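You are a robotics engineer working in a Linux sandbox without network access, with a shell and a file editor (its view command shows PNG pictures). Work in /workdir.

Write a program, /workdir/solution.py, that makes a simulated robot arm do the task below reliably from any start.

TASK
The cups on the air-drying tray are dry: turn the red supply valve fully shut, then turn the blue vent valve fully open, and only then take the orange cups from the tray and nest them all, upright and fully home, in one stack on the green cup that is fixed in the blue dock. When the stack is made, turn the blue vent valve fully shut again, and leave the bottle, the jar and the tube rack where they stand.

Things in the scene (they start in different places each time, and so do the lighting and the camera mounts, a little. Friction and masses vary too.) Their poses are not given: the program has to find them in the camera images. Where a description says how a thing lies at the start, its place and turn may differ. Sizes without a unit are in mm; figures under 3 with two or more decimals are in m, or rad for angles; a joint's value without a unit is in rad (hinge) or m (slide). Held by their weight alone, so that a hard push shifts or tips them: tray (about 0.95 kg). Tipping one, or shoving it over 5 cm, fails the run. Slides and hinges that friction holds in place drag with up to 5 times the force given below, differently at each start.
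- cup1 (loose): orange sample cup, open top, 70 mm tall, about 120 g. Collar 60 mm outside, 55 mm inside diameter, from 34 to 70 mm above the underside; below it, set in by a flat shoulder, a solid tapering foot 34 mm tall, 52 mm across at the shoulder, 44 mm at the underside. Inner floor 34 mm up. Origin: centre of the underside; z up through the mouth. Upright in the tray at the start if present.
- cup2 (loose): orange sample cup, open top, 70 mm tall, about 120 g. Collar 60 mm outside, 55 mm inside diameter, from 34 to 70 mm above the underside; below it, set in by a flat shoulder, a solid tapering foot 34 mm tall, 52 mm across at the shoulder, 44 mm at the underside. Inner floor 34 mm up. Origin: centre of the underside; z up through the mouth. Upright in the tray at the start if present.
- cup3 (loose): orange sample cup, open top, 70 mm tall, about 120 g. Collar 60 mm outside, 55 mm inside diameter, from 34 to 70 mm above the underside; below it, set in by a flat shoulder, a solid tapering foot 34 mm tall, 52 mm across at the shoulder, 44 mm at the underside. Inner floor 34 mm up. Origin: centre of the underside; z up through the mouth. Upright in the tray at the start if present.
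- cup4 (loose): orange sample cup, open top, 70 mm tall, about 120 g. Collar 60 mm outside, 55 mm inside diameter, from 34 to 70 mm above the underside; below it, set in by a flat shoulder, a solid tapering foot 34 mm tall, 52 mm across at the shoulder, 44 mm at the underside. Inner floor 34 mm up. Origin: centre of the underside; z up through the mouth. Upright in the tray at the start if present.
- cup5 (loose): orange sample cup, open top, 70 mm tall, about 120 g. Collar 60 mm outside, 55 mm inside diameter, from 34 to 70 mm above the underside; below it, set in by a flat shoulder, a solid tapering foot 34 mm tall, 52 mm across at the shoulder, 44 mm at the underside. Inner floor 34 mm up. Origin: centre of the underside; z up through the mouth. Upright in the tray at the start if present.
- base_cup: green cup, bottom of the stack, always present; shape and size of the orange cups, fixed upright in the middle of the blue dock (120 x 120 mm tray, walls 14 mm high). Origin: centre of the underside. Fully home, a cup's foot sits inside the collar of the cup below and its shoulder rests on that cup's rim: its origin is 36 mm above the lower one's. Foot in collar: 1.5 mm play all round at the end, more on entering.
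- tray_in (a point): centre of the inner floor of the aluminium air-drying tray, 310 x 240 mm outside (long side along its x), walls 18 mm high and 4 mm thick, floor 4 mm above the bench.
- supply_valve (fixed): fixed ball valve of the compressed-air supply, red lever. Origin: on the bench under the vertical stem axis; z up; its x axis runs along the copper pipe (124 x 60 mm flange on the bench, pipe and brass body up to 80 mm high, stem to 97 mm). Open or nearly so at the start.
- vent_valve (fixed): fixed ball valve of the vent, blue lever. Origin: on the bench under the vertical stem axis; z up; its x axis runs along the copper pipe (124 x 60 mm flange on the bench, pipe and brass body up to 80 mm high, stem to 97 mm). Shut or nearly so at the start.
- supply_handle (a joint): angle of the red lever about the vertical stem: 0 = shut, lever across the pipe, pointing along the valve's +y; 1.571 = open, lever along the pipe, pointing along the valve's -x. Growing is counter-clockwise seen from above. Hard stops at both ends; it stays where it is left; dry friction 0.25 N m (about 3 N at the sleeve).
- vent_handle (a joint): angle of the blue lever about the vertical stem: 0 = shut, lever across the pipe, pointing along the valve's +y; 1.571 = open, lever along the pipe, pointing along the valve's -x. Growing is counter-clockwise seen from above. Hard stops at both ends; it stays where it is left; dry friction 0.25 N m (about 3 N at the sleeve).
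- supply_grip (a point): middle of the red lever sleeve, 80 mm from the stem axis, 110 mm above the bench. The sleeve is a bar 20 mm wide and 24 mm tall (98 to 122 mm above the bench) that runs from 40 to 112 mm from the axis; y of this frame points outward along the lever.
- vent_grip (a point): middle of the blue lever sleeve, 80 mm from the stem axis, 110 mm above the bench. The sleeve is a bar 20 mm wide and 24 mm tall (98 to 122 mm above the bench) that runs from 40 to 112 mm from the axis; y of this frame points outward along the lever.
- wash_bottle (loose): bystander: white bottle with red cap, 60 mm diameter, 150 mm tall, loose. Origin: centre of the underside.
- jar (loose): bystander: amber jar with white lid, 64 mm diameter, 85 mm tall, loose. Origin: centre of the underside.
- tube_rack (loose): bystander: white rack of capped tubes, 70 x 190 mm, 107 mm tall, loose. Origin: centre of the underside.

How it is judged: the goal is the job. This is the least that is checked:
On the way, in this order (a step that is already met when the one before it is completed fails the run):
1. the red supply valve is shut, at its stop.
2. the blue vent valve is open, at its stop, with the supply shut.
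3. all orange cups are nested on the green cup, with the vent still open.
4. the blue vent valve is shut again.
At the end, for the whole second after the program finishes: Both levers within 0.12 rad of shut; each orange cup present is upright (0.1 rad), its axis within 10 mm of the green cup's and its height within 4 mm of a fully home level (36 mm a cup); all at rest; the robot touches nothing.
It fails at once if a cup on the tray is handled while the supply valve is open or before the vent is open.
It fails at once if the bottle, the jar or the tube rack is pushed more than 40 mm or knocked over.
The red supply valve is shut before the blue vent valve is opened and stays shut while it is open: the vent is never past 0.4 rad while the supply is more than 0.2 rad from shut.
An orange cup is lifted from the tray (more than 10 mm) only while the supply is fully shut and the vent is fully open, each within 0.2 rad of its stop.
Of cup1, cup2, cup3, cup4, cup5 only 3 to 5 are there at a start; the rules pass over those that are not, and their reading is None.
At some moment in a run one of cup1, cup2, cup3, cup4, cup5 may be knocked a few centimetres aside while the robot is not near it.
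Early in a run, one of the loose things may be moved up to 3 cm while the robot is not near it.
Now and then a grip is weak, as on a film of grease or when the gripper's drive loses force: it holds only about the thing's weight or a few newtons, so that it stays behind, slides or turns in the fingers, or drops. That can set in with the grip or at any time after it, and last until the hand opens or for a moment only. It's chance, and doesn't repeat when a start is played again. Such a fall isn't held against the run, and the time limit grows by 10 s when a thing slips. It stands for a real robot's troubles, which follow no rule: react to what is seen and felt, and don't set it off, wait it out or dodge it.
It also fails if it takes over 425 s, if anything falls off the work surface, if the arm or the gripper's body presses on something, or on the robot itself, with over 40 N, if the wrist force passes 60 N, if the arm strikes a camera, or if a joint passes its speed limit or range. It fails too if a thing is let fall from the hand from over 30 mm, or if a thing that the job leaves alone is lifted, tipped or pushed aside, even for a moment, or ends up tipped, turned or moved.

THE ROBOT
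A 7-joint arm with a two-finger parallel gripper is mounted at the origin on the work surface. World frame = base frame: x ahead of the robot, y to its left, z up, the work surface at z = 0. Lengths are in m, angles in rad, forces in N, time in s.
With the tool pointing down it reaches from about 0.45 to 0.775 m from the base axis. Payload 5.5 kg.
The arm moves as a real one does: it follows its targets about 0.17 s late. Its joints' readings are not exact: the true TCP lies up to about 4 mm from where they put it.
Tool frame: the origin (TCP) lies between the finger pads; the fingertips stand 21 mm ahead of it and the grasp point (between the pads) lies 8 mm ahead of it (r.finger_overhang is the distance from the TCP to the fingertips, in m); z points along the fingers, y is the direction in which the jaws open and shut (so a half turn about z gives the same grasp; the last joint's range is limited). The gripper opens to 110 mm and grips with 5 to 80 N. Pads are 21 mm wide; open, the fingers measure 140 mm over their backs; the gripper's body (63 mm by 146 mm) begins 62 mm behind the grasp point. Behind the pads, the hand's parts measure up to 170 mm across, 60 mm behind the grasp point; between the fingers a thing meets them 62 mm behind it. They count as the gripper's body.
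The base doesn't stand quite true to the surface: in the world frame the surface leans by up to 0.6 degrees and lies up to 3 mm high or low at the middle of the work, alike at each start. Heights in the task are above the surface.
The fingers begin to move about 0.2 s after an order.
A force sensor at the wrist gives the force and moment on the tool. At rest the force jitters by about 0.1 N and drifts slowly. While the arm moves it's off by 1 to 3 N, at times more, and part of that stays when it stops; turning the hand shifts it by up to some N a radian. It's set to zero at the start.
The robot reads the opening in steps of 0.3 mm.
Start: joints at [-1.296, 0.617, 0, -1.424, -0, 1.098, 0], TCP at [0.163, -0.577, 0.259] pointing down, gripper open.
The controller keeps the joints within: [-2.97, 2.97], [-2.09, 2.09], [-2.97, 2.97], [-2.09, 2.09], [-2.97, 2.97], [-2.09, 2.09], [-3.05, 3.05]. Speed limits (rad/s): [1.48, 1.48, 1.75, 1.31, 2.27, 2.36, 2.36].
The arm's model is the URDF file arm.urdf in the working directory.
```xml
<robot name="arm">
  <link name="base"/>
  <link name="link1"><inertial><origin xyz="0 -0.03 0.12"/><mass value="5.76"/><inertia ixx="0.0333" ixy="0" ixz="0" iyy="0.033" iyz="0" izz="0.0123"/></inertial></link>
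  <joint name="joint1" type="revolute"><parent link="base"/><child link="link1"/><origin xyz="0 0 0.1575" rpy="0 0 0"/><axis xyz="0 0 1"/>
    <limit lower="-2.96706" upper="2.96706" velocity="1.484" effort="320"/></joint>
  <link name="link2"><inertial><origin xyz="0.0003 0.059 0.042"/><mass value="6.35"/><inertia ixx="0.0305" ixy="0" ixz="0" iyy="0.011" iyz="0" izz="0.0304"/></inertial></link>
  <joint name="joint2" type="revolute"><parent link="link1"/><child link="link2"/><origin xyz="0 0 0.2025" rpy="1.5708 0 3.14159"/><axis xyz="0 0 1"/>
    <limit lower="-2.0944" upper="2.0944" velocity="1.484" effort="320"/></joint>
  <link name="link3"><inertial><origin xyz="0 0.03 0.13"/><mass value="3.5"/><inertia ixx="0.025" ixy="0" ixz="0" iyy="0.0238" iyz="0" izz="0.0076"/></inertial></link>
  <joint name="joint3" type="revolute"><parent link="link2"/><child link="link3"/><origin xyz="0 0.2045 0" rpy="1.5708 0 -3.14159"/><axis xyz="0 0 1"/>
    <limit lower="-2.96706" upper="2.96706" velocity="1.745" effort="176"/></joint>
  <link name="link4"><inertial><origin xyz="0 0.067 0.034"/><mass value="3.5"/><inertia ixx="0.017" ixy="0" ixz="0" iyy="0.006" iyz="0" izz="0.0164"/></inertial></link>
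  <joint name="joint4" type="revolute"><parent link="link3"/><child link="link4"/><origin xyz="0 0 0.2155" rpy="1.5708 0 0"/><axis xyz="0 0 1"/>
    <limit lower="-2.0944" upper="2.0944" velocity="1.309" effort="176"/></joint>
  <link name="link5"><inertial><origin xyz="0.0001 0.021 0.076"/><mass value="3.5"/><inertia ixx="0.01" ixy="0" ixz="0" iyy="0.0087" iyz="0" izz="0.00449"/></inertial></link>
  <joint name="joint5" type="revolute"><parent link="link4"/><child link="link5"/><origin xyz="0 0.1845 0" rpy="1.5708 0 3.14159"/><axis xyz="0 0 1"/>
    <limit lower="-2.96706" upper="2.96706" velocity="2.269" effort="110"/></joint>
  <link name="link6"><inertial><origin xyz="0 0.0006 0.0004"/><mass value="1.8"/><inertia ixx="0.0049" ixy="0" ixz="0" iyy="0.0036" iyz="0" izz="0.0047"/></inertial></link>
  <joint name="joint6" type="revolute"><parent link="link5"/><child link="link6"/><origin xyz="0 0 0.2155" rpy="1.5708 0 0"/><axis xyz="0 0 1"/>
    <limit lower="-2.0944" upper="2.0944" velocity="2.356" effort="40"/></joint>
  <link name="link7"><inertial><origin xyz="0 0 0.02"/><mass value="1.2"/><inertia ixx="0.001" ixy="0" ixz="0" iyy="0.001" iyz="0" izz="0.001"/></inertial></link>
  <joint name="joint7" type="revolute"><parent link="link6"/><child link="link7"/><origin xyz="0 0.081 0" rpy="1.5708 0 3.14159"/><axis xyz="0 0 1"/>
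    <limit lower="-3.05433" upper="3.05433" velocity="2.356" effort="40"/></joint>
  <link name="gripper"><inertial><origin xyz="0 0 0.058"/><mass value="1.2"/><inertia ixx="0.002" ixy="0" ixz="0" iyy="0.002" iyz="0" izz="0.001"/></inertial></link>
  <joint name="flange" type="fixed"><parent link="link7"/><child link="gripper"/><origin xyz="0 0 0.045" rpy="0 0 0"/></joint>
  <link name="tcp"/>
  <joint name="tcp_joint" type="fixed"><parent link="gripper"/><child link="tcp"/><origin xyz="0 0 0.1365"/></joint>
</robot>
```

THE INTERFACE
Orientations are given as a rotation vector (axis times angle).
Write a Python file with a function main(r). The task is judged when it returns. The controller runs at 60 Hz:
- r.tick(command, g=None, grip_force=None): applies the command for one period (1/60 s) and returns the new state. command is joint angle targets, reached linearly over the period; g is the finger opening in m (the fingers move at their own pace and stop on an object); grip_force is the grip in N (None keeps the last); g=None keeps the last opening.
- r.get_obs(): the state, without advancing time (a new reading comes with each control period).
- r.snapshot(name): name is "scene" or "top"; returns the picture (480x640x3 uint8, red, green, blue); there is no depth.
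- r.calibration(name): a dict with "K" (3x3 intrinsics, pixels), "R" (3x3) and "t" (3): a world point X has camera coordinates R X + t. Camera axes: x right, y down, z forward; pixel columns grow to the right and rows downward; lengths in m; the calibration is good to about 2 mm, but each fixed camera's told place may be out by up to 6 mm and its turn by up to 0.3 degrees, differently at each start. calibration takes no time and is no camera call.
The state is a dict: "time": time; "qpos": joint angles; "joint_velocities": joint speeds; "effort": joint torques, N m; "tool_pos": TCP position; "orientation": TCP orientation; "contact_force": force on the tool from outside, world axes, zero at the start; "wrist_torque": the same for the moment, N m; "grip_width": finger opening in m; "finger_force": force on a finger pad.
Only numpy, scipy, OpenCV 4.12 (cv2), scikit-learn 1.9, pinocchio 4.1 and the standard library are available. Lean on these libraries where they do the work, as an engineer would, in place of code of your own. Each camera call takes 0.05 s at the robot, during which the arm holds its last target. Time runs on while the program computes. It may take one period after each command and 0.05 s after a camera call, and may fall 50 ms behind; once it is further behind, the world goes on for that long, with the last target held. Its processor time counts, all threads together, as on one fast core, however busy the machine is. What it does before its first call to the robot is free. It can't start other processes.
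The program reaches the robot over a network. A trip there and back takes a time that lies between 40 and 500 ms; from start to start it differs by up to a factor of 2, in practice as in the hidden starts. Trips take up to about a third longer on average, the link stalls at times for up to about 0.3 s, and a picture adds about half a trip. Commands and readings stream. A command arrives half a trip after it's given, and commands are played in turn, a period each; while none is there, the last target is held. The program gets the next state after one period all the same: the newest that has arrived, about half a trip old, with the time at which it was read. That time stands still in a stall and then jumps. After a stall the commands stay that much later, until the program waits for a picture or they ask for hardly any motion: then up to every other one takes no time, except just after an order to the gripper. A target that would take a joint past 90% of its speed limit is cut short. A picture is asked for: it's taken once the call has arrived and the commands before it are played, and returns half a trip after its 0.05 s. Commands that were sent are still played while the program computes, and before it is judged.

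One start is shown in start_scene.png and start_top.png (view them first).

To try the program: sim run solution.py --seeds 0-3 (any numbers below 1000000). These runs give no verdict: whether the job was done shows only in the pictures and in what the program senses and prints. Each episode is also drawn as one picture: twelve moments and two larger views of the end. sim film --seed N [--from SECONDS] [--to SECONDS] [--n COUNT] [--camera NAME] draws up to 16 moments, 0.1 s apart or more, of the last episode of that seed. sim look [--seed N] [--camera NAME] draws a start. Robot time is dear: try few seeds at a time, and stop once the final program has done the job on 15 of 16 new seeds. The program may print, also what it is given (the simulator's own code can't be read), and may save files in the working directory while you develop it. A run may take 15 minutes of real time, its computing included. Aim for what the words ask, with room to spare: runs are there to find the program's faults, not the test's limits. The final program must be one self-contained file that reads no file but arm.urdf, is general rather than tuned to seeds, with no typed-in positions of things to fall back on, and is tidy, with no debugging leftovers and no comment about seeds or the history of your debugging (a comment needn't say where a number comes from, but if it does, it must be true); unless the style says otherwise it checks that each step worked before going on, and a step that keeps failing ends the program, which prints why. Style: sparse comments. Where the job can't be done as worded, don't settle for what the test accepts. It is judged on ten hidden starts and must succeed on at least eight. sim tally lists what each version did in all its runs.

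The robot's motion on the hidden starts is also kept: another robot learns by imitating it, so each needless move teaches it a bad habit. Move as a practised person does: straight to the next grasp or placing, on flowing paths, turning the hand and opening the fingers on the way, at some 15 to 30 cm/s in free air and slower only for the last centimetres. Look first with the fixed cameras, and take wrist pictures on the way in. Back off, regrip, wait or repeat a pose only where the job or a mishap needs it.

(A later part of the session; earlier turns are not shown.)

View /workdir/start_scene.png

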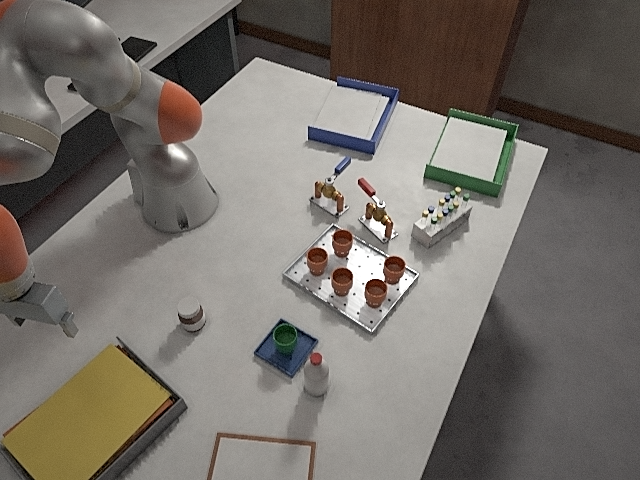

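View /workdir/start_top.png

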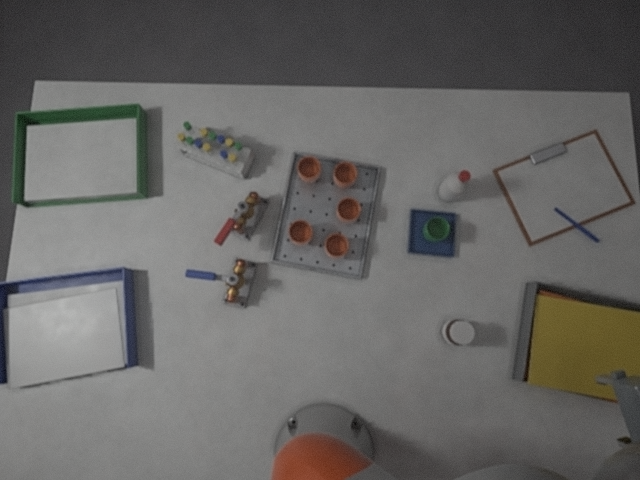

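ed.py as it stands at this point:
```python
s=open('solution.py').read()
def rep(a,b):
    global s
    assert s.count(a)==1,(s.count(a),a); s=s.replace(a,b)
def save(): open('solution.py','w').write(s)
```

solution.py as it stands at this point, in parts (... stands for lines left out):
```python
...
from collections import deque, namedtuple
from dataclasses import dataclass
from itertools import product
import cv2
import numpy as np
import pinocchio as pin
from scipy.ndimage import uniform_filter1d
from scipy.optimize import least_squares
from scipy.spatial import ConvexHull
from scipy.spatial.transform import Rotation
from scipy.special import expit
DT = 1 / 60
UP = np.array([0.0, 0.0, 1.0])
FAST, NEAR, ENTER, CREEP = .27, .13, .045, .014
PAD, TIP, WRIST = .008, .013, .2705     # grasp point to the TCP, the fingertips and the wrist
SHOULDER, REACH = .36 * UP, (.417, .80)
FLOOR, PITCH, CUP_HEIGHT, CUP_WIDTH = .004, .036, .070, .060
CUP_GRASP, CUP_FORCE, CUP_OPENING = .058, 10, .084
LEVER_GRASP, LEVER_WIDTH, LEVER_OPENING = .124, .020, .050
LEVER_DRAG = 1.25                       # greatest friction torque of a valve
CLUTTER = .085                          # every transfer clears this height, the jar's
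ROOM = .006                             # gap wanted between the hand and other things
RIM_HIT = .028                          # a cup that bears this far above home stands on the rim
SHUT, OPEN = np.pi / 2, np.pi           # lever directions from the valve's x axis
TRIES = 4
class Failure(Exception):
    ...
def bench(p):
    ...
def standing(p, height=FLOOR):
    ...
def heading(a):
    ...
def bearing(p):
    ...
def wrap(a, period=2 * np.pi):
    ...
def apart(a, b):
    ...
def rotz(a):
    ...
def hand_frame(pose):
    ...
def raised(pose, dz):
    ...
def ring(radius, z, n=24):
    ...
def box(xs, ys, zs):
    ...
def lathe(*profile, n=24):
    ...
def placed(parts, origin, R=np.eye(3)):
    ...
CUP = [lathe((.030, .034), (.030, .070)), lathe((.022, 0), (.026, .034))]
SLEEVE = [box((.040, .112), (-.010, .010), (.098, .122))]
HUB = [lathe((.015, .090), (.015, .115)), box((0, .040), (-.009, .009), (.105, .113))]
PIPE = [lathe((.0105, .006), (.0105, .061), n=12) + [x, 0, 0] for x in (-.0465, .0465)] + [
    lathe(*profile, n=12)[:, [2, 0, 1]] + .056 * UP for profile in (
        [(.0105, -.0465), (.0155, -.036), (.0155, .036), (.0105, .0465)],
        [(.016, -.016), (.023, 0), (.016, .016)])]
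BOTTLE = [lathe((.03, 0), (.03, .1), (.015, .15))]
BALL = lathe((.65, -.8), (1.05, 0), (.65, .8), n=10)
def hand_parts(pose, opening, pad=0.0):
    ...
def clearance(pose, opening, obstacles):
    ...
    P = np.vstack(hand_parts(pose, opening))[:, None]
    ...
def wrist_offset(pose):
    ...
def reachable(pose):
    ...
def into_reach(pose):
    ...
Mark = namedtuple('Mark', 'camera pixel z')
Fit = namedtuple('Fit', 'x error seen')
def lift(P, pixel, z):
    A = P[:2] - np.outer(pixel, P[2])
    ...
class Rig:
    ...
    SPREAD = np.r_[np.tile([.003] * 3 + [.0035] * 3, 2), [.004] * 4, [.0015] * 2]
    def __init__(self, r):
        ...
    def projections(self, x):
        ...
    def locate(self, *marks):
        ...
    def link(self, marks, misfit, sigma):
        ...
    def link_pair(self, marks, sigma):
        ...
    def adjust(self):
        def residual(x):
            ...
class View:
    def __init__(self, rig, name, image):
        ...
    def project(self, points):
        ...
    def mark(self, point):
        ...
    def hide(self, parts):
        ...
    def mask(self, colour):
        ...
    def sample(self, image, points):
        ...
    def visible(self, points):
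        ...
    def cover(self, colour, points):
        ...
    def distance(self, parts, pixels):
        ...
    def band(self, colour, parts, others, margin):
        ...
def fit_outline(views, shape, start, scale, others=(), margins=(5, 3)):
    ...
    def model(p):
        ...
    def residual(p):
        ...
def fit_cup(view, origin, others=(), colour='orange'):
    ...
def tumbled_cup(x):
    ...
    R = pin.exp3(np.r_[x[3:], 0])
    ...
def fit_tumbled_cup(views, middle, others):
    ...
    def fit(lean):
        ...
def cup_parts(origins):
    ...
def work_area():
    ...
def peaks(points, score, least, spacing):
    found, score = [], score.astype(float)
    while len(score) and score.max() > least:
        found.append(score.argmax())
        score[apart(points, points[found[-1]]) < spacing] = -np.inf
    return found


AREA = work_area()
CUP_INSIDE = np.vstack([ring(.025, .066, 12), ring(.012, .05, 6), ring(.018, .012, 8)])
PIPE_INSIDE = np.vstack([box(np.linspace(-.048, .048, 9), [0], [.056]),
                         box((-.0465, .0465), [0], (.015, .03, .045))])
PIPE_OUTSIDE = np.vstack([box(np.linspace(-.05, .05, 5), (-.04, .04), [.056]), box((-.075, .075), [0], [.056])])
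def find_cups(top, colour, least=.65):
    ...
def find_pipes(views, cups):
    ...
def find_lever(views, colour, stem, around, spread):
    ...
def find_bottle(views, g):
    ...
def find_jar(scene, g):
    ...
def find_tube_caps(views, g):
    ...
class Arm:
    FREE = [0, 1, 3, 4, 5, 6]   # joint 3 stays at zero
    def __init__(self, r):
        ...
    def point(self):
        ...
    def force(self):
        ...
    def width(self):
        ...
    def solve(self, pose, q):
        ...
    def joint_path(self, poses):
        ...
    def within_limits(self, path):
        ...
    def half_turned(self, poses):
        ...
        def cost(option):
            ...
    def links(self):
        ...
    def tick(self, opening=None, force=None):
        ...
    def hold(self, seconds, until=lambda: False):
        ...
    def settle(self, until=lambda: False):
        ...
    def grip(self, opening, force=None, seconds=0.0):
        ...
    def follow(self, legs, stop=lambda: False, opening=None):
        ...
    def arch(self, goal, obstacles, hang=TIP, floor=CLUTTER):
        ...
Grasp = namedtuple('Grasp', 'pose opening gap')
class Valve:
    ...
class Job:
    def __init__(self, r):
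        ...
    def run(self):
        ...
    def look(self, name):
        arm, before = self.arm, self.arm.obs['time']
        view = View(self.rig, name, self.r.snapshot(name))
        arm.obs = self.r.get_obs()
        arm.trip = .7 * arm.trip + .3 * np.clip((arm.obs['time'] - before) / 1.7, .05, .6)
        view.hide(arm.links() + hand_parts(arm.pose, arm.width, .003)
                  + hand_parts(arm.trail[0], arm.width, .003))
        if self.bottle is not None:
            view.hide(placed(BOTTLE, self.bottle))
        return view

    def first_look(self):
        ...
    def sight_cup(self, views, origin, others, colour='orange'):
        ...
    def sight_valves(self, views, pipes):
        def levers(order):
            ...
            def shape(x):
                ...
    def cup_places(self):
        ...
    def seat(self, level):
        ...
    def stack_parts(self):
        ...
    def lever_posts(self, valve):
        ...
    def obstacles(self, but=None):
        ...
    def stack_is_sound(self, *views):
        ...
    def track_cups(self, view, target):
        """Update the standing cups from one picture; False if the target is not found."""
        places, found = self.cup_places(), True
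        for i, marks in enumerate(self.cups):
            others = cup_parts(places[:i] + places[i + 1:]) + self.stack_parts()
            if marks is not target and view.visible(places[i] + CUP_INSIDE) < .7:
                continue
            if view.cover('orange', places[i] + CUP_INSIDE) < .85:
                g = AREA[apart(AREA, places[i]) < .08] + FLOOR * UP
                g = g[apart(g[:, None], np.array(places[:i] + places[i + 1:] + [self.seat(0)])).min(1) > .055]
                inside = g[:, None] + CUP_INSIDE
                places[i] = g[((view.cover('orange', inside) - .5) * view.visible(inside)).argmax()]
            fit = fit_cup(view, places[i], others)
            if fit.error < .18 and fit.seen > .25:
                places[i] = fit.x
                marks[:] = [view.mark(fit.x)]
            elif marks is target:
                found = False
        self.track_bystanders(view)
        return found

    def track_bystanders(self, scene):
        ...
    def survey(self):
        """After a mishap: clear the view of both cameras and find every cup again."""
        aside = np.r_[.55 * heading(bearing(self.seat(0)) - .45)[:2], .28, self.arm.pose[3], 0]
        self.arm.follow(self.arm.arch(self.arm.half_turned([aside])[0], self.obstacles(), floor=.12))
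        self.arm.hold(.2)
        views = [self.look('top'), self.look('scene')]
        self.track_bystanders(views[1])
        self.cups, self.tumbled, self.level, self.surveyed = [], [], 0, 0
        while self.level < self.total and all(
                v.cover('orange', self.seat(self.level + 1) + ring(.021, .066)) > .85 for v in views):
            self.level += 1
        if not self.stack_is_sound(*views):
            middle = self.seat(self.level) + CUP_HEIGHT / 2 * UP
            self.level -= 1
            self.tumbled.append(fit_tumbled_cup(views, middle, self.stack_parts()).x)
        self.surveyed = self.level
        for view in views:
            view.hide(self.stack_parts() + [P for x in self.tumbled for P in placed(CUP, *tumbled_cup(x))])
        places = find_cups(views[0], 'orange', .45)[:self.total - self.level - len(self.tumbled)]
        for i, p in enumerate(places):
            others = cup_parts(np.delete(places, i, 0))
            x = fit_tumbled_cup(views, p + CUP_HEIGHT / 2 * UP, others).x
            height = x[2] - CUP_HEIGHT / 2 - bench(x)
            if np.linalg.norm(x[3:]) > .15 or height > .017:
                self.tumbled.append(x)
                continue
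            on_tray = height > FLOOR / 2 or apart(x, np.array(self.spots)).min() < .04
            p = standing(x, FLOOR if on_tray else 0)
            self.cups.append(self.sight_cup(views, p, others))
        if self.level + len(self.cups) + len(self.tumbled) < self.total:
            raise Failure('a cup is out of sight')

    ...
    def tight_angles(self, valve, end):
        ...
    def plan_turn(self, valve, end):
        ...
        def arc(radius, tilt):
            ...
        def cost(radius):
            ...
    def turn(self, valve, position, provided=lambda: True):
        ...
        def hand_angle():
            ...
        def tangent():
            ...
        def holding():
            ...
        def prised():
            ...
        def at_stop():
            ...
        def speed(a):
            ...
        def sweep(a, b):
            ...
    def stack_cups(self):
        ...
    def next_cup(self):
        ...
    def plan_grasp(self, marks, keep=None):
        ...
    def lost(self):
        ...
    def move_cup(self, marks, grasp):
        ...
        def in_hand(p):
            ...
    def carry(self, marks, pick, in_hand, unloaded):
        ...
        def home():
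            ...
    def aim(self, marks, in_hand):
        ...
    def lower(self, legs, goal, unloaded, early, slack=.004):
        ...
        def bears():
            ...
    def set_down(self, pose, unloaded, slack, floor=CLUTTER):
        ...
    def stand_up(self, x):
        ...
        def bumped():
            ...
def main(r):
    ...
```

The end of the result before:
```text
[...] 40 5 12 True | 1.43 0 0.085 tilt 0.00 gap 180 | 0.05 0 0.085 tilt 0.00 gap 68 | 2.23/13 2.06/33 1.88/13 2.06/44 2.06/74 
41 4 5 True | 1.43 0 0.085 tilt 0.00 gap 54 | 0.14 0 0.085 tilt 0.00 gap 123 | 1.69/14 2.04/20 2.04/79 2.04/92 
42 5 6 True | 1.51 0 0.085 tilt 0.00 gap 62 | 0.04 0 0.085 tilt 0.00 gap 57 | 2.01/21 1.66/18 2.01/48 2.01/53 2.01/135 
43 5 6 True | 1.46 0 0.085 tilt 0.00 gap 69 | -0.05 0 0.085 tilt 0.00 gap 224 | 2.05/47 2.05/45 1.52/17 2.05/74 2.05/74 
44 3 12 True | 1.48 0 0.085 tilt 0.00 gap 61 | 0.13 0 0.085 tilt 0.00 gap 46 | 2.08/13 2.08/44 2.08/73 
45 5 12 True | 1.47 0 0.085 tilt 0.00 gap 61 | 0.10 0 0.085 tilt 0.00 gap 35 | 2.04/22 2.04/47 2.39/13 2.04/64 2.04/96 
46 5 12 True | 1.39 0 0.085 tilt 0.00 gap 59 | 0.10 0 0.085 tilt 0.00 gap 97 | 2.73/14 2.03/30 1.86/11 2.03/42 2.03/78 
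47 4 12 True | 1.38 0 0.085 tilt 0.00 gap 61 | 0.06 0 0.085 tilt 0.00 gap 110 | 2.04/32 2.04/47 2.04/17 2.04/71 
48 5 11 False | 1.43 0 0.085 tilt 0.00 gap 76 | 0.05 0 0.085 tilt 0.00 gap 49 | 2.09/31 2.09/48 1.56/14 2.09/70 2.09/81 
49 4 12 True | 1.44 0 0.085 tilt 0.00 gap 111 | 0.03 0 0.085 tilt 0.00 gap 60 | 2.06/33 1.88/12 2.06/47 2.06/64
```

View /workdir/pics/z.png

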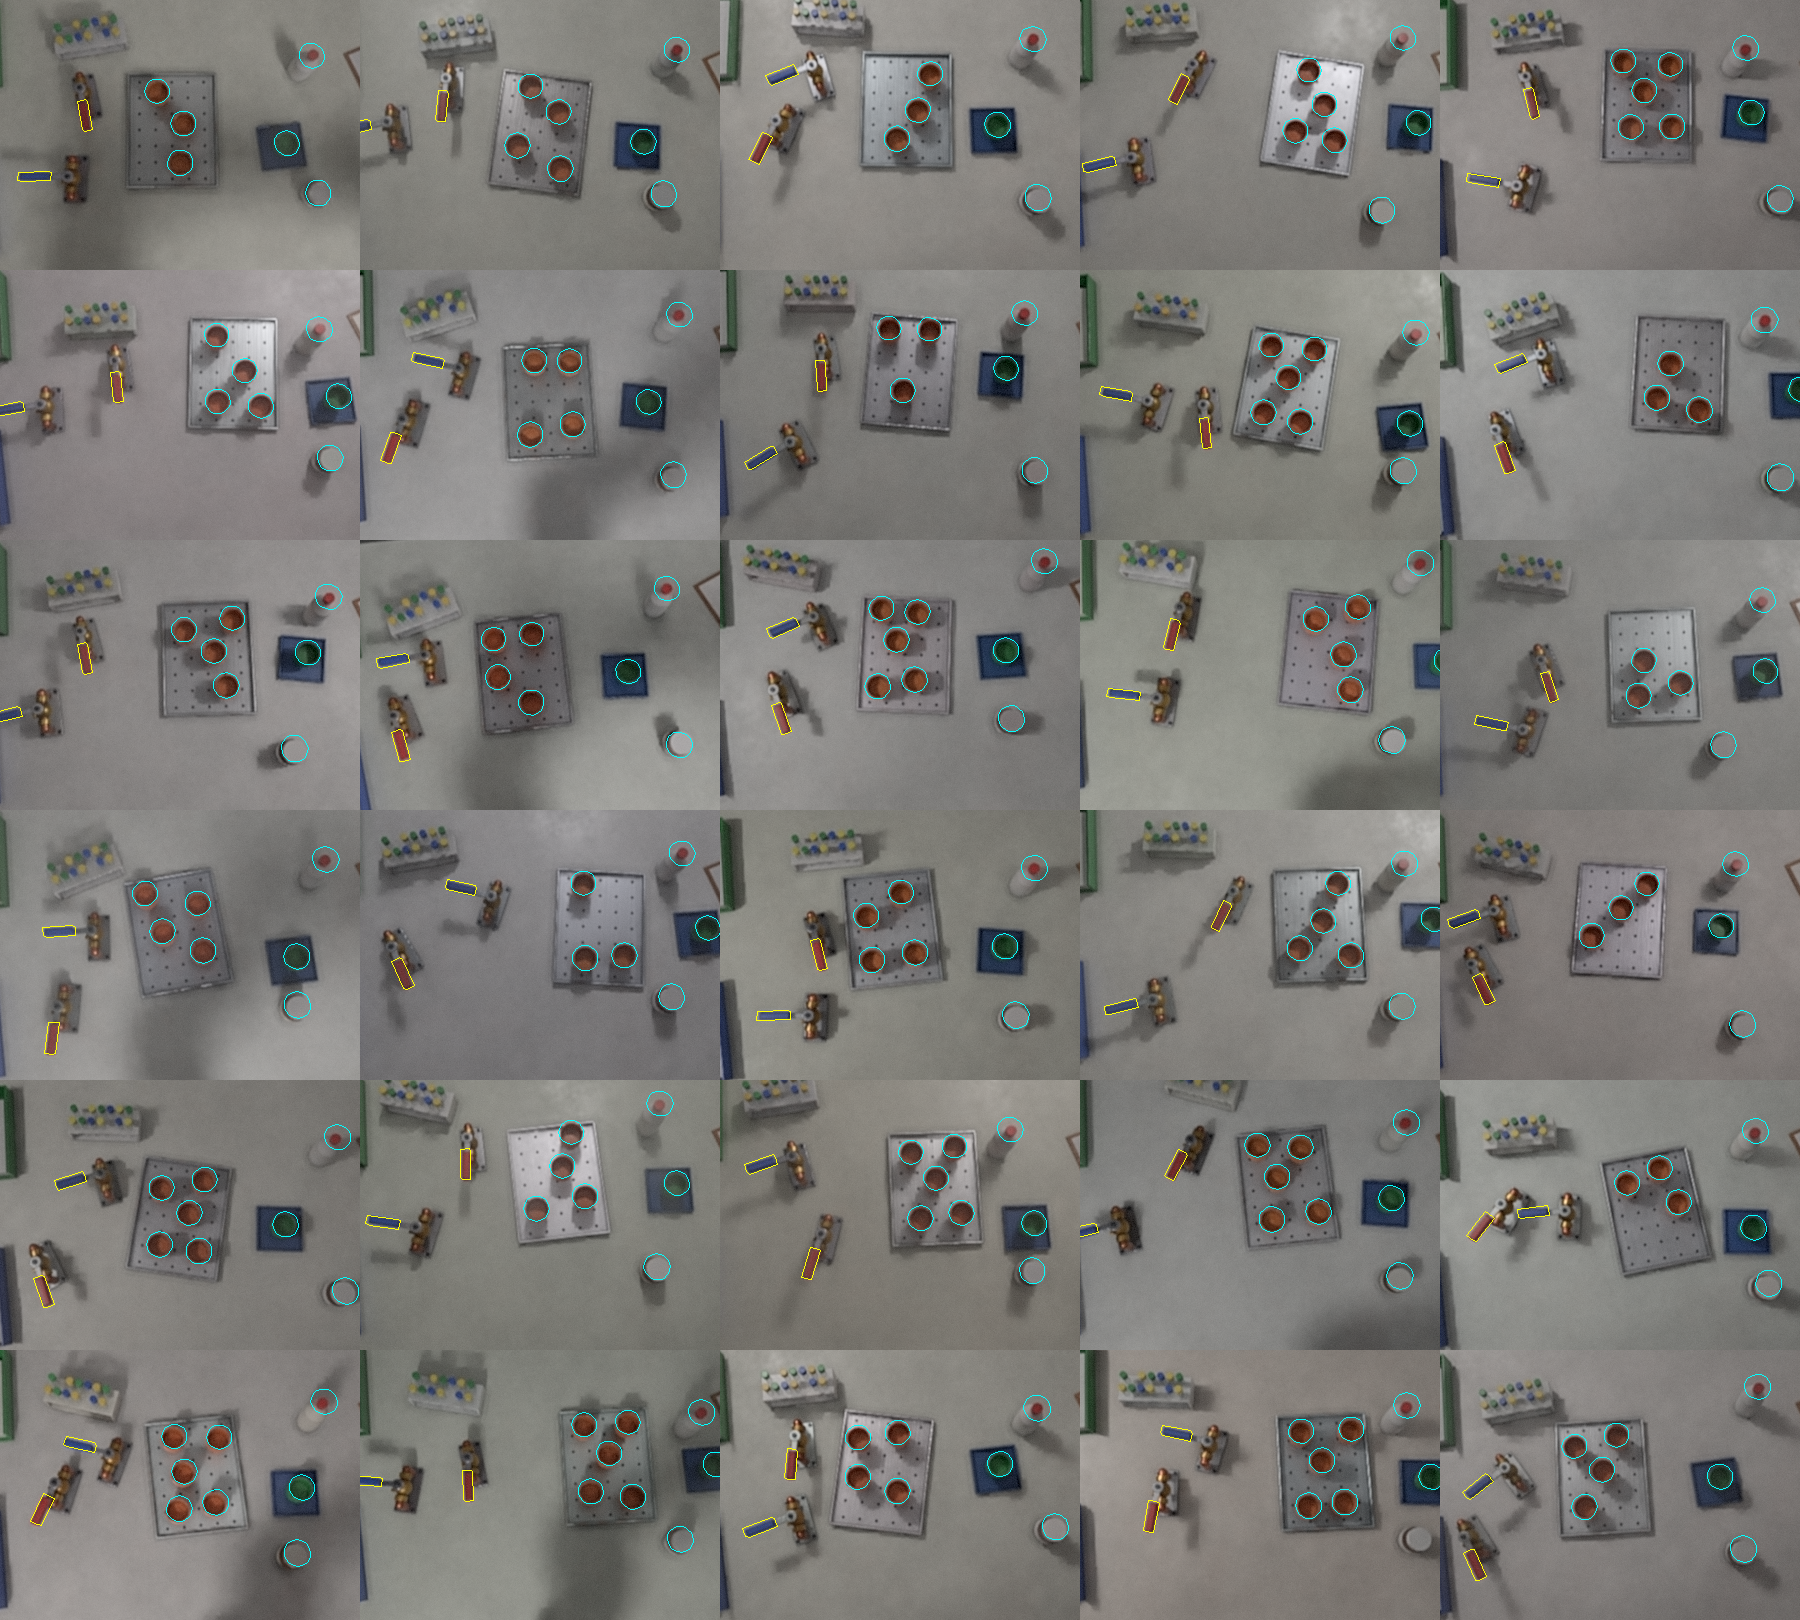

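```bash
cd /workdir; python3 - <<'E'
from ed import *
rep("        self.track_bystanders(view)\n        return found","        return found")
rep("        self.track_bystanders(views[1])\n","")
rep("""        if self.bottle is not None:
            view.hide""","""        if name == 'scene' and self.bottle is not None:
            self.track_bystanders(view)
            view.hide""")
save()
E
python3 -m pyflakes solution.py 2>&1 | head; awk 'length>116' solution.py | wc -l; sed -n '/^# The job/,$p' solution.py
```

```text
0
# The job

Grasp = namedtuple('Grasp', 'pose opening gap')


@dataclass(eq=False)
class Valve:
    name: str
    marks: list
    yaw: float
    angle: float


class Job:
    def __init__(self, r):
        self.r, self.rig, self.arm = r, Rig(r), Arm(r)
        self.valves, self.caps, self.bottle, self.jar = [], [], None, None
        self.green, self.level, self.surveyed, self.total = [], 0, 0, 0
        self.cups, self.tumbled, self.spots = [], [], []
        self.aimed, self.lost_at = False, None

    def run(self):
        self.first_look()
        supply, vent = self.valves
        self.turn(supply, SHUT)
        self.turn(vent, OPEN)
        for _ in range(TRIES):
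            self.stack_cups()
            if self.turn(vent, SHUT, provided=lambda: self.stack_is_sound(self.look('scene'))):
                return self.arm.follow([(raised(self.arm.pose, .06), NEAR)])
            self.survey()
        raise Failure('the stack does not stay complete')

    # Seeing

    def look(self, name):
        arm, before = self.arm, self.arm.obs['time']
        view = View(self.rig, name, self.r.snapshot(name))
        arm.obs = self.r.get_obs()
        arm.trip = .7 * arm.trip + .3 * np.clip((arm.obs['time'] - before) / 1.7, .05, .6)
        view.hide(arm.links() + hand_parts(arm.pose, arm.width, .003)
                  + hand_parts(arm.trail[0], arm.width, .003))
        if name == 'scene' and self.bottle is not None:
            self.track_bystanders(view)
            view.hide(placed(BOTTLE, self.bottle))
        return view

    def first_look(self):
        views = [self.look('top'), self.look('scene')]
        green, cups = find_cups(views[0], 'green'), find_cups(views[0], 'orange')
        if len(green) < 1 or not 3 <= len(cups) <= 5:
            raise Failure(f'{len(green)} green and {len(cups)} orange cups are in sight')
        self.green = self.sight_cup(views, green[0], [], 'green')
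        self.cups = [self.sight_cup(views, p, cup_parts(np.delete(cups, i, 0))) for i, p in enumerate(cups)]
        self.total = len(cups)
        for marks in [self.green] + self.cups:
            self.rig.link_pair(marks, .0012)
        self.rig.adjust()
        cups = self.spots = self.cup_places()
        pipes = find_pipes(views, np.array(cups))
        if len(pipes) < 2:
            raise Failure('the two valves are not in sight')
        self.valves = self.sight_valves(views, pipes)
        taken = np.array([[*p[:2], .06] for p in cups + [stem for stem, _ in pipes]]
                         + [[*row[:2], .02] for valve in self.valves for row in self.lever_posts(valve)])
        free = AREA[(apart(AREA[:, None], taken) > taken[:, 2]).all(1)]
        self.caps, self.bottle = find_tube_caps(views, free), find_bottle(views, free)
        self.jar = find_jar(views[1], free[apart(free, self.seat(0)) < .3])
        if self.bottle is None:
            raise Failure('the bottle is not in sight')

    def sight_cup(self, views, origin, others, colour='orange'):
        marks = []
        for view in views:
            origin = fit_cup(view, origin, others, colour).x
            marks.append(view.mark(origin))
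        return marks

    def sight_valves(self, views, pipes):
        def levers(order):
            return [max((*find_lever(views, colour, stem, yaw + flip + start, .35), yaw + flip)
                        for flip in (0, -np.pi))
                    for (stem, yaw), (colour, start) in zip(order, (('red', OPEN), ('blue', SHUT)))]

        pipes = max((pipes, pipes[::-1]), key=lambda order: sum(found[0] for found in levers(order)))
        valves = []
        for i, (name, colour) in enumerate((('supply', 'red'), ('vent', 'blue'))):
            (stem, _), (score, angle, yaw) = pipes[i], levers(pipes)[i]
            if score < .4:
                raise Failure(f'the {name} lever is not in sight')

            def shape(x):
                foot = standing(x, 0)
                return {'metal': placed(PIPE, foot, rotz(x[2])), colour: placed(SLEEVE, foot, rotz(x[3]))}

            others = placed(HUB, stem, rotz(angle)) + placed(PIPE, pipes[1 - i][0], rotz(pipes[1 - i][1]))
            fits = [fit_outline([view], shape, np.r_[stem[:2], yaw, angle], np.array([.003, .003, .05, .05]),
                                others).x for view in views]
            marks = [view.mark(standing(x, .08)) for view, x in zip(views, fits)]
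            valves.append(Valve(name, marks, .3 * fits[0][2] + .7 * fits[1][2], np.mean(fits, axis=0)[3]))
        return valves

    def cup_places(self):
        return [self.rig.locate(*marks) for marks in self.cups]

    def seat(self, level):
        return self.rig.locate(*self.green) + level * PITCH * UP

    def stack_parts(self):
        return cup_parts(self.seat(k) for k in range(1, self.level + 1))

    def lever_posts(self, valve):
        stem = self.rig.locate(*valve.marks)
        return [[*(stem + reach * heading(valve.angle))[:2], .014, bench(stem) + .124]
                for reach in np.linspace(0, .1, 7)]

    def obstacles(self, but=None):
        rows = [[*self.seat(0)[:2], .033, self.seat(self.level)[2] + CUP_HEIGHT],
                [*self.bottle[:2], .04, self.bottle[2] + .15]]
        rows += [[*p[:2], .031, p[2] + CUP_HEIGHT] for marks, p in zip(self.cups, self.cup_places())
                 if marks is not but]
        rows += [[*x[:2], .042, x[2] + .042] for x in self.tumbled if x is not but]
        if self.jar is not None:
            rows.append([*self.jar[:2], .04, self.jar[2] + .085])
        rows += [[*p[:2], .01, p[2] + .115] for p in self.caps]
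        rows += [row for valve in self.valves if valve is not but for row in self.lever_posts(valve)]
        return np.array(rows)

    def stack_is_sound(self, *views):
        """Whether the top rim is seen where it belongs; that of a wedged or perched cup is not."""
        if self.level in (0, self.surveyed):
            return True
        bottom, top = ring(.03, .034) + self.seat(1), ring(.03, CUP_HEIGHT) + self.seat(self.level)
        scale = np.array([.003, .003, .003 if len(views) > 1 else 0])
        fit = fit_outline(views, lambda x: {'orange': [np.vstack([bottom, top + x])]}, np.zeros(3), scale,
                          cup_parts(self.cup_places()))
        return fit.seen < .25 or (np.linalg.norm(fit.x) < .007 + .0008 * self.level and fit.error < .2)

    def track_cups(self, view, target):
        """Update the standing cups from one picture; False if the target is not found."""
        places, found = self.cup_places(), True
        for i, marks in enumerate(self.cups):
            others = cup_parts(places[:i] + places[i + 1:]) + self.stack_parts()
            if marks is not target and view.visible(places[i] + CUP_INSIDE) < .7:
                continue
            if view.cover('orange', places[i] + CUP_INSIDE) < .85:
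                g = AREA[apart(AREA, places[i]) < .08] + FLOOR * UP
                g = g[apart(g[:, None], np.array(places[:i] + places[i + 1:] + [self.seat(0)])).min(1) > .055]
                inside = g[:, None] + CUP_INSIDE
                places[i] = g[((view.cover('orange', inside) - .5) * view.visible(inside)).argmax()]
            fit = fit_cup(view, places[i], others)
            if fit.error < .18 and fit.seen > .25:
                places[i] = fit.x
                marks[:] = [view.mark(fit.x)]
            elif marks is target:
                found = False
        return found

    def track_bystanders(self, scene):
        bottle = find_bottle([scene], AREA[apart(AREA, self.bottle) < .045])
        jar = None if self.jar is None else find_jar(scene, AREA[apart(AREA, self.jar) < .045])
        self.bottle = self.bottle if bottle is None else bottle
        self.jar = self.jar if jar is None else jar

    def survey(self):
        """After a mishap: clear the view of both cameras and find every cup again."""
        aside = np.r_[.55 * heading(bearing(self.seat(0)) - .45)[:2], .28, self.arm.pose[3], 0]
        self.arm.follow(self.arm.arch(self.arm.half_turned([aside])[0], self.obstacles(), floor=.12))
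        self.arm.hold(.2)
        views = [self.look('top'), self.look('scene')]
        self.cups, self.tumbled, self.level, self.surveyed = [], [], 0, 0
        while self.level < self.total and all(
                v.cover('orange', self.seat(self.level + 1) + ring(.021, .066)) > .85 for v in views):
            self.level += 1
        if not self.stack_is_sound(*views):
            middle = self.seat(self.level) + CUP_HEIGHT / 2 * UP
            self.level -= 1
            self.tumbled.append(fit_tumbled_cup(views, middle, self.stack_parts()).x)
        self.surveyed = self.level
        for view in views:
            view.hide(self.stack_parts() + [P for x in self.tumbled for P in placed(CUP, *tumbled_cup(x))])
        places = find_cups(views[0], 'orange', .45)[:self.total - self.level - len(self.tumbled)]
        for i, p in enumerate(places):
            others = cup_parts(np.delete(places, i, 0))
            x = fit_tumbled_cup(views, p + CUP_HEIGHT / 2 * UP, others).x
            height = x[2] - CUP_HEIGHT / 2 - bench(x)
            if np.linalg.norm(x[3:]) > .15 or height > .017:
                self.tumbled.append(x)
                continue
            on_tray = height > FLOOR / 2 or apart(x, np.array(self.spots)).min() < .04
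            p = standing(x, FLOOR if on_tray else 0)
            self.cups.append(self.sight_cup(views, p, others))
        if self.level + len(self.cups) + len(self.tumbled) < self.total:
            raise Failure('a cup is out of sight')

    # Valves

    def tight_angles(self, valve, end):
        """Angles at which the lever all but touches the other one."""
        other, = (v for v in self.valves if v is not valve)
        shift = self.rig.locate(*valve.marks) - self.rig.locate(*other.marks)
        sleeve = box(np.linspace(.04, .112, 19), (-.01, 0, .01), [0])
        angles = np.linspace(valve.angle, end, 40)
        x, y, _ = np.array([(shift + sleeve @ rotz(a).T) @ rotz(other.angle) for a in angles]).T
        gaps = np.minimum(np.max([np.abs(y) - .01, x - .112, -x], axis=0), np.hypot(x, y) - .015).min(0)
        if gaps.min() < -.006:
            raise Failure(f'the {valve.name} lever cannot reach its stop: the {other.name} lever is in its way')
        return angles[gaps < .004]

    def plan_turn(self, valve, end):
        """Grip radius and hand poses along the lever's arc: within reach and clear of the other valve."""
        stem, obstacles = self.rig.locate(*valve.marks), self.obstacles(but=valve)
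        angles = np.linspace(valve.angle, end + .1 * np.sign(end - valve.angle), 10)
        tilts = sorted(product(np.linspace(-.4, .4, 17), repeat=2),
                       key=lambda t: abs(t[0]) + abs(t[1]) + 3 * abs(t[0] - t[1]))

        def arc(radius, tilt):
            return np.array([[*standing(stem + radius * heading(a), LEVER_GRASP), a, t]
                             for a, t in zip(angles, np.linspace(*tilt, len(angles)))])

        def cost(radius):
            poses = arc(radius, (0, 0))
            gaps = [clearance(p, LEVER_WIDTH, obstacles) for p in poses]
            gaps += [clearance(p, LEVER_OPENING, obstacles) + .004 for p in poses[[0, -1]]]
            return max(.014 - min(gaps), 0) + .1 * abs(radius - .085)

        radius = min((.085, .095, .075, .065), key=cost)
        for tilt in tilts:
            poses = arc(radius, tilt)
            if all(map(reachable, poses)):
                poses = self.arm.half_turned(poses)
                spin, order = poses[0, 3] - angles[0], np.argsort(angles)
                return radius, lambda a: np.r_[standing(stem + radius * heading(a), LEVER_GRASP), a + spin,
                                               np.interp(a, angles[order], poses[order, 4])]
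        raise Failure(f'the {valve.name} lever is out of reach')

    def turn(self, valve, position, provided=lambda: True):
        """Turn a lever until its stop prises the jaws apart, which also limits the force on it."""
        arm, end = self.arm, valve.yaw + position
        sense = np.sign(end - valve.angle)
        tight = self.tight_angles(valve, end)
        radius, pose_at = self.plan_turn(valve, end)
        stem = self.rig.locate(*valve.marks)
        grip = (LEVER_DRAG / radius + 9) / 2
        start = pose_at(valve.angle)
        arm.follow(arm.arch(start, self.obstacles()) + [(start, NEAR)], opening=LEVER_OPENING)
        unloaded, blocked = arm.force, 0

        def hand_angle():
            return end + wrap(bearing(arm.point - stem) - end)

        def tangent():
            return sense * heading(hand_angle() + np.pi / 2)

        def holding():
            return arm.width < LEVER_WIDTH + .006

        def prised():
            return arm.width > LEVER_WIDTH + .016

        def at_stop():
            return (unloaded - arm.force) @ tangent() > 1.6 * grip and arm.width > LEVER_WIDTH + .0015

        def speed(a):
            if sense * (a - end) > .08 or (np.abs(tight - a) < .1).any():
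                return CREEP
            return ENTER if sense * (end - a) < .1 else NEAR

        def sweep(a, b):
            return [(pose_at(x), speed(x)) for x in np.linspace(a, b, int(abs(b - a) / .04) + 2)[1:]]

        arm.grip(0, grip)
        if not provided():
            arm.grip(LEVER_OPENING, seconds=.2)
            return False
        for _ in range(TRIES):
            arm.hold(2, holding)
            past = end + sense * (max(sense * (valve.angle - end), 0) + .07)
            if not (arm.follow(sweep(valve.angle, past), prised) or arm.settle(at_stop) or prised()):
                arm.follow(sweep(past, past + sense * .2), lambda: at_stop() or prised())
            stopped = arm.settle(at_stop)
            if arm.width < LEVER_WIDTH - .006:
                raise Failure(f'the fingers missed the {valve.name} lever')
            lever = arm.point - tangent() * (arm.width - LEVER_WIDTH) / 2
            valve.angle = end + wrap(bearing(lever - stem) - end)
            if stopped and sense * (end - valve.angle) < .12:
                print(f'{valve.name} valve at its stop, {valve.angle - end:+.2f} rad from where it was expected')
                arm.grip(LEVER_OPENING, seconds=.1)
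                if abs(arm.pose[3] - pose_at(valve.angle)[3]) * radius > .011:
                    arm.follow([(pose_at(valve.angle), ENTER)])
                valve.angle = end
                self.rig.link(valve.marks, lambda a, b: ((a + b) / 2 - lever) @ heading(end + np.pi / 2), .003)
                self.rig.adjust()
                return True
            blocked += stopped
            if blocked > 1:
                break
            if stopped or not holding():
                print(f'{valve.name} lever is short of its stop; gripping again')
                arm.grip(np.clip(arm.width + .008, LEVER_OPENING, .11), seconds=.15)
                arm.follow([(pose_at(valve.angle), NEAR)])
                arm.grip(0, grip)
                arm.settle()
        arm.grip(LEVER_OPENING, seconds=.3)
        raise Failure(f'the {valve.name} lever {"is blocked" if blocked else "keeps slipping"} '
                      f'{abs(valve.angle - end):.2f} rad from its stop')

    # Cups

    def stack_cups(self):
        mishaps = 0
        while self.level < self.total:
            if mishaps >= 3 * TRIES:
                raise Failure('too many attempts at the cups have failed')
            if self.tumbled:
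                self.stand_up(self.tumbled[0])
                self.survey()
                mishaps += 1
                continue
            trouble = self.move_cup(*self.next_cup())
            if trouble:
                print(f'cup {self.level + 1}: {trouble}')
                mishaps += 1
            else:
                print(f'cup {self.level} of {self.total} is nested')

    def next_cup(self):
        """The cup nearest the stack, unless its neighbours leave the fingers no room."""
        options = []
        for marks in sorted(self.cups, key=lambda marks: apart(self.rig.locate(*marks), self.seat(0))):
            options.append((marks, self.plan_grasp(marks)))
            if options[-1][1].gap > ROOM:
                break
        return max(options, key=lambda option: option[1].gap)

    def plan_grasp(self, marks, keep=None):
        """A grasp with room for the hand at the cup and on the stack, if possible facing the camera."""
        point = self.rig.locate(*marks) + CUP_GRASP * UP
        home = self.seat(self.level + 1) + CUP_GRASP * UP
        obstacles = self.obstacles(but=marks)
        facing = bearing(self.rig.P['scene'][2]) if keep is None else keep[3]
        options = []
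        for tilts in ([0], (-.12, .12, -.25, .25, -.4, .4)):
            for turn, tilt in product(np.arange(-9, 9) * np.pi / 18, tilts):
                pick, put = np.r_[point, facing + turn, tilt], np.r_[home, facing + turn, tilt]
                if reachable(pick) and reachable(put):
                    gap = min(clearance(pick, CUP_OPENING, obstacles), clearance(put, CUP_OPENING, obstacles[1:]))
                    wanted = 2 * ROOM if keep is None else ROOM
                    options.append((max(wanted - gap, 0) + .005 * abs(turn) + .02 * abs(tilt), gap, pick, put))
            if options:
                _, gap, pick, put = min(options, key=lambda option: option[0])
                opening = CUP_OPENING - 2 * np.clip(ROOM - gap, 0, ROOM)
                return Grasp(self.arm.half_turned([pick, put])[0], opening, gap)
        raise Failure('a cup is out of reach')

    def lost(self):
        """Whether the fingers are empty; notes where the hand was when they first felt so."""
        empty = self.arm.width < CUP_WIDTH - .012
        if not empty:
            self.lost_at = None
        elif self.lost_at is None:
            self.lost_at = self.arm.point
        return empty

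    def move_cup(self, marks, grasp):
        """Take one standing cup to the stack. Returns what went wrong, if anything did."""
        arm = self.arm
        arm.follow(arm.arch(grasp.pose, self.obstacles()), opening=grasp.opening)
        view = self.look('scene')
        unloaded = arm.force
        if not (self.track_cups(view, marks) and self.stack_is_sound(view)):
            self.survey()
            return 'the cups are not where they were expected'
        pick, opening, gap = self.plan_grasp(marks, keep=grasp.pose)
        if gap < 0 and self.next_cup()[0] is not marks:
            return 'has been knocked in among the others'
        arm.grip(opening)
        above = np.r_[pick[:2], arm.pose[2] - min(.01, apart(pick, arm.pose)), pick[3:]]
        if arm.follow([(above, NEAR), (pick, NEAR)], lambda: (arm.force - unloaded)[2] > 10):
            self.survey()
            return 'the fingers met something on the way down'
        arm.grip(0, CUP_FORCE, .4)
        view = self.look('scene')
        if not arm.hold(1, lambda: arm.width < CUP_WIDTH + .004) or self.lost():
            arm.grip(CUP_OPENING, seconds=.2)
            self.survey()
            return 'the fingers did not close on the cup'
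        if not arm.hold(.15, lambda: arm.obs['finger_force'] > CUP_FORCE / 2):
            print(f'cup {self.level + 1}: the grip feels weak; gripping again')
            arm.grip(opening, seconds=.4)
            arm.grip(0, CUP_FORCE, .3)
            arm.settle()

        self.cups.remove(marks)
        hand, (forward, jaw, _) = arm.point, rotz(pick[3]).T
        fit = fit_cup(view, self.rig.locate(*marks), cup_parts(self.cup_places()) + self.stack_parts())
        if fit.error < .18 and fit.seen > .25:
            marks[:] = [view.mark(fit.x)]
            self.rig.link(marks, lambda p: (p - hand) @ jaw, .001)
            self.rig.adjust()

        def in_hand(p):
            return (p - hand) @ forward * forward + (p - hand)[2] * UP

        return self.carry(marks, pick, in_hand, unloaded)

    def carry(self, marks, pick, in_hand, unloaded):
        arm, spot = self.arm, self.rig.locate(*marks)
        offset = in_hand(spot)

        def home():
            return np.r_[self.seat(self.level + 1) - offset, pick[3:]]

        legs = arm.arch(home(), self.obstacles(), -offset[2] + .005)
        if not self.aimed:
            # Orange on orange shows no outline, so a started stack is aimed at from beside it.
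            beside = [i for i, (p, _) in enumerate(legs) if apart(p, home()) > .085]
            last = beside[-1] + 1 if self.level and beside else len(legs)
            if not arm.follow(legs[:last], self.lost):
                arm.hold(1.5, lambda: np.linalg.norm(arm.point - arm.pose[:3]) < .005)
                offset = self.aim(marks, in_hand)
            legs = [(np.r_[home()[:2], legs[-1][0][2] - .005, pick[3:]], NEAR)]
        touch = None if self.lost() else self.lower(legs, home(), unloaded, RIM_HIT)
        if self.lost():
            arm.grip(CUP_OPENING)
            self.cups.append(marks)
            if apart(self.lost_at, pick) > .012:
                self.survey()
            return 'slipped out of the fingers'
        if touch > RIM_HIT:
            self.aimed = False
            self.set_down(pick, unloaded, .025)
            self.survey()
            return 'met the rim of the stack'
        arm.grip(CUP_OPENING, seconds=.15)
        self.level += 1

    def aim(self, marks, in_hand):
        """See where the carried cup hangs, near the stack, and return its offset from the hand."""
        view = self.look('scene')
        hand, offset = self.arm.point, in_hand(self.rig.locate(*marks))
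        fit = fit_cup(view, hand + offset, cup_parts(self.cup_places()) + self.stack_parts())
        if self.lost() or fit.error > .18 or fit.seen < .2 or apart(fit.x, hand + offset) > .0065:
            return offset
        self.rig.link([marks[-1], view.mark(fit.x)], lambda a, b: (b - hand - in_hand(a))[:2], .0008)
        self.rig.adjust()
        self.aimed = True
        return in_hand(self.rig.locate(*marks))

    def lower(self, legs, goal, unloaded, early, slack=.004):
        """Follow the legs, then lower the cup until it bears; returns how far above the goal it touched."""
        arm, touches = self.arm, []

        def bears():
            pressed = (arm.force - unloaded)[2] > 5 and apart(arm.point, goal) < .01
            if pressed:
                touches.append(arm.point[2] - goal[2])
            return self.lost() or (pressed and touches[-1] < .002) or (len(touches) > 3 and touches[0] > early)

        legs = legs + [(raised(goal, .042), NEAR), (raised(goal, .004), ENTER), (raised(goal, -.0015), CREEP)]
        if not arm.follow(legs, bears) and not arm.settle(bears):
            arm.follow([(raised(goal, -.0015 - slack), CREEP)], bears)
            arm.settle(bears)
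        return touches[0] if touches else 0.0

    def set_down(self, pose, unloaded, slack, floor=CLUTTER):
        arm = self.arm
        self.lower(arm.arch(pose, self.obstacles(), CUP_HEIGHT, floor), pose, unloaded, -slack, slack)
        arm.grip(CUP_OPENING, seconds=.2)

    def stand_up(self, x):
        """Grip a fallen or leaning cup across its collar and stand it on a free place of the tray."""
        arm, obstacles = self.arm, self.obstacles(but=x)
        origin, R = tumbled_cup(x)
        lean, point = np.linalg.norm(x[3:]), origin + .054 * R[:, 2]
        print(f'a cup leans by {lean:.2f} rad; standing it up')
        spots = [p for p in self.spots if (apart(p, obstacles) - obstacles[:, 2]).min() > .045]
        options = []
        for share in np.linspace(0, 1, 9):
            pick = np.r_[point, bearing(R[:, 2]), -share * lean]
            gap = clearance(pick, CUP_OPENING, obstacles)
            if not reachable(pick) or share * lean > .9:
                continue
            pick = arm.half_turned([pick])[0]
            tilt = pick[4] + lean * np.sign(heading(pick[3]) @ R[:, 2])
            for spot, turn in product(spots, np.arange(-6, 7) * np.pi / 6):
                put = np.r_[spot + .054 * UP, pick[3] + turn, tilt]
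                if reachable(put):
                    room = min(gap, .012) + min(clearance(put, CUP_OPENING, obstacles), .012)
                    options.append((pick[4] ** 2 + tilt ** 2 + .2 * abs(turn) + apart(pick, put) - 200 * room,
                                    pick, put))
        floor = obstacles[:, 3].max()
        for _, pick, put in sorted(options, key=lambda option: option[0]):
            stations = [arm.pose, raised(pick, floor), pick, raised(pick, floor), raised(put, floor), put]
            joints = arm.joint_path(into_reach(p) for a, b in zip(stations, stations[1:])
                                    for p in np.linspace(a, b, 8))
            if arm.within_limits(joints) and np.abs(joints[:, 6]).max() < 2.9 and joints[:, 5].min() > .15:
                break
        else:
            raise Failure('a fallen cup cannot be reached')
        arm.follow(arm.arch(pick, self.obstacles(), floor=floor) + [(raised(pick, .05), NEAR)], opening=CUP_OPENING)
        unloaded = arm.force

        def bumped():
            return (arm.force - unloaded)[2] > 8

        if not (arm.follow([(pick, 2 * CREEP)], bumped) or arm.settle(bumped)):
            arm.grip(0, 1.4 * CUP_FORCE, .3)
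            if not arm.settle(self.lost):
                self.tumbled.pop(0)
                return self.set_down(put, unloaded, .008, floor)
        arm.grip(CUP_OPENING, seconds=.2)


def main(r):
    try:
        Job(r).run()
        print('done')
    except Failure as failure:
        print(f'stopped: {failure}')
```

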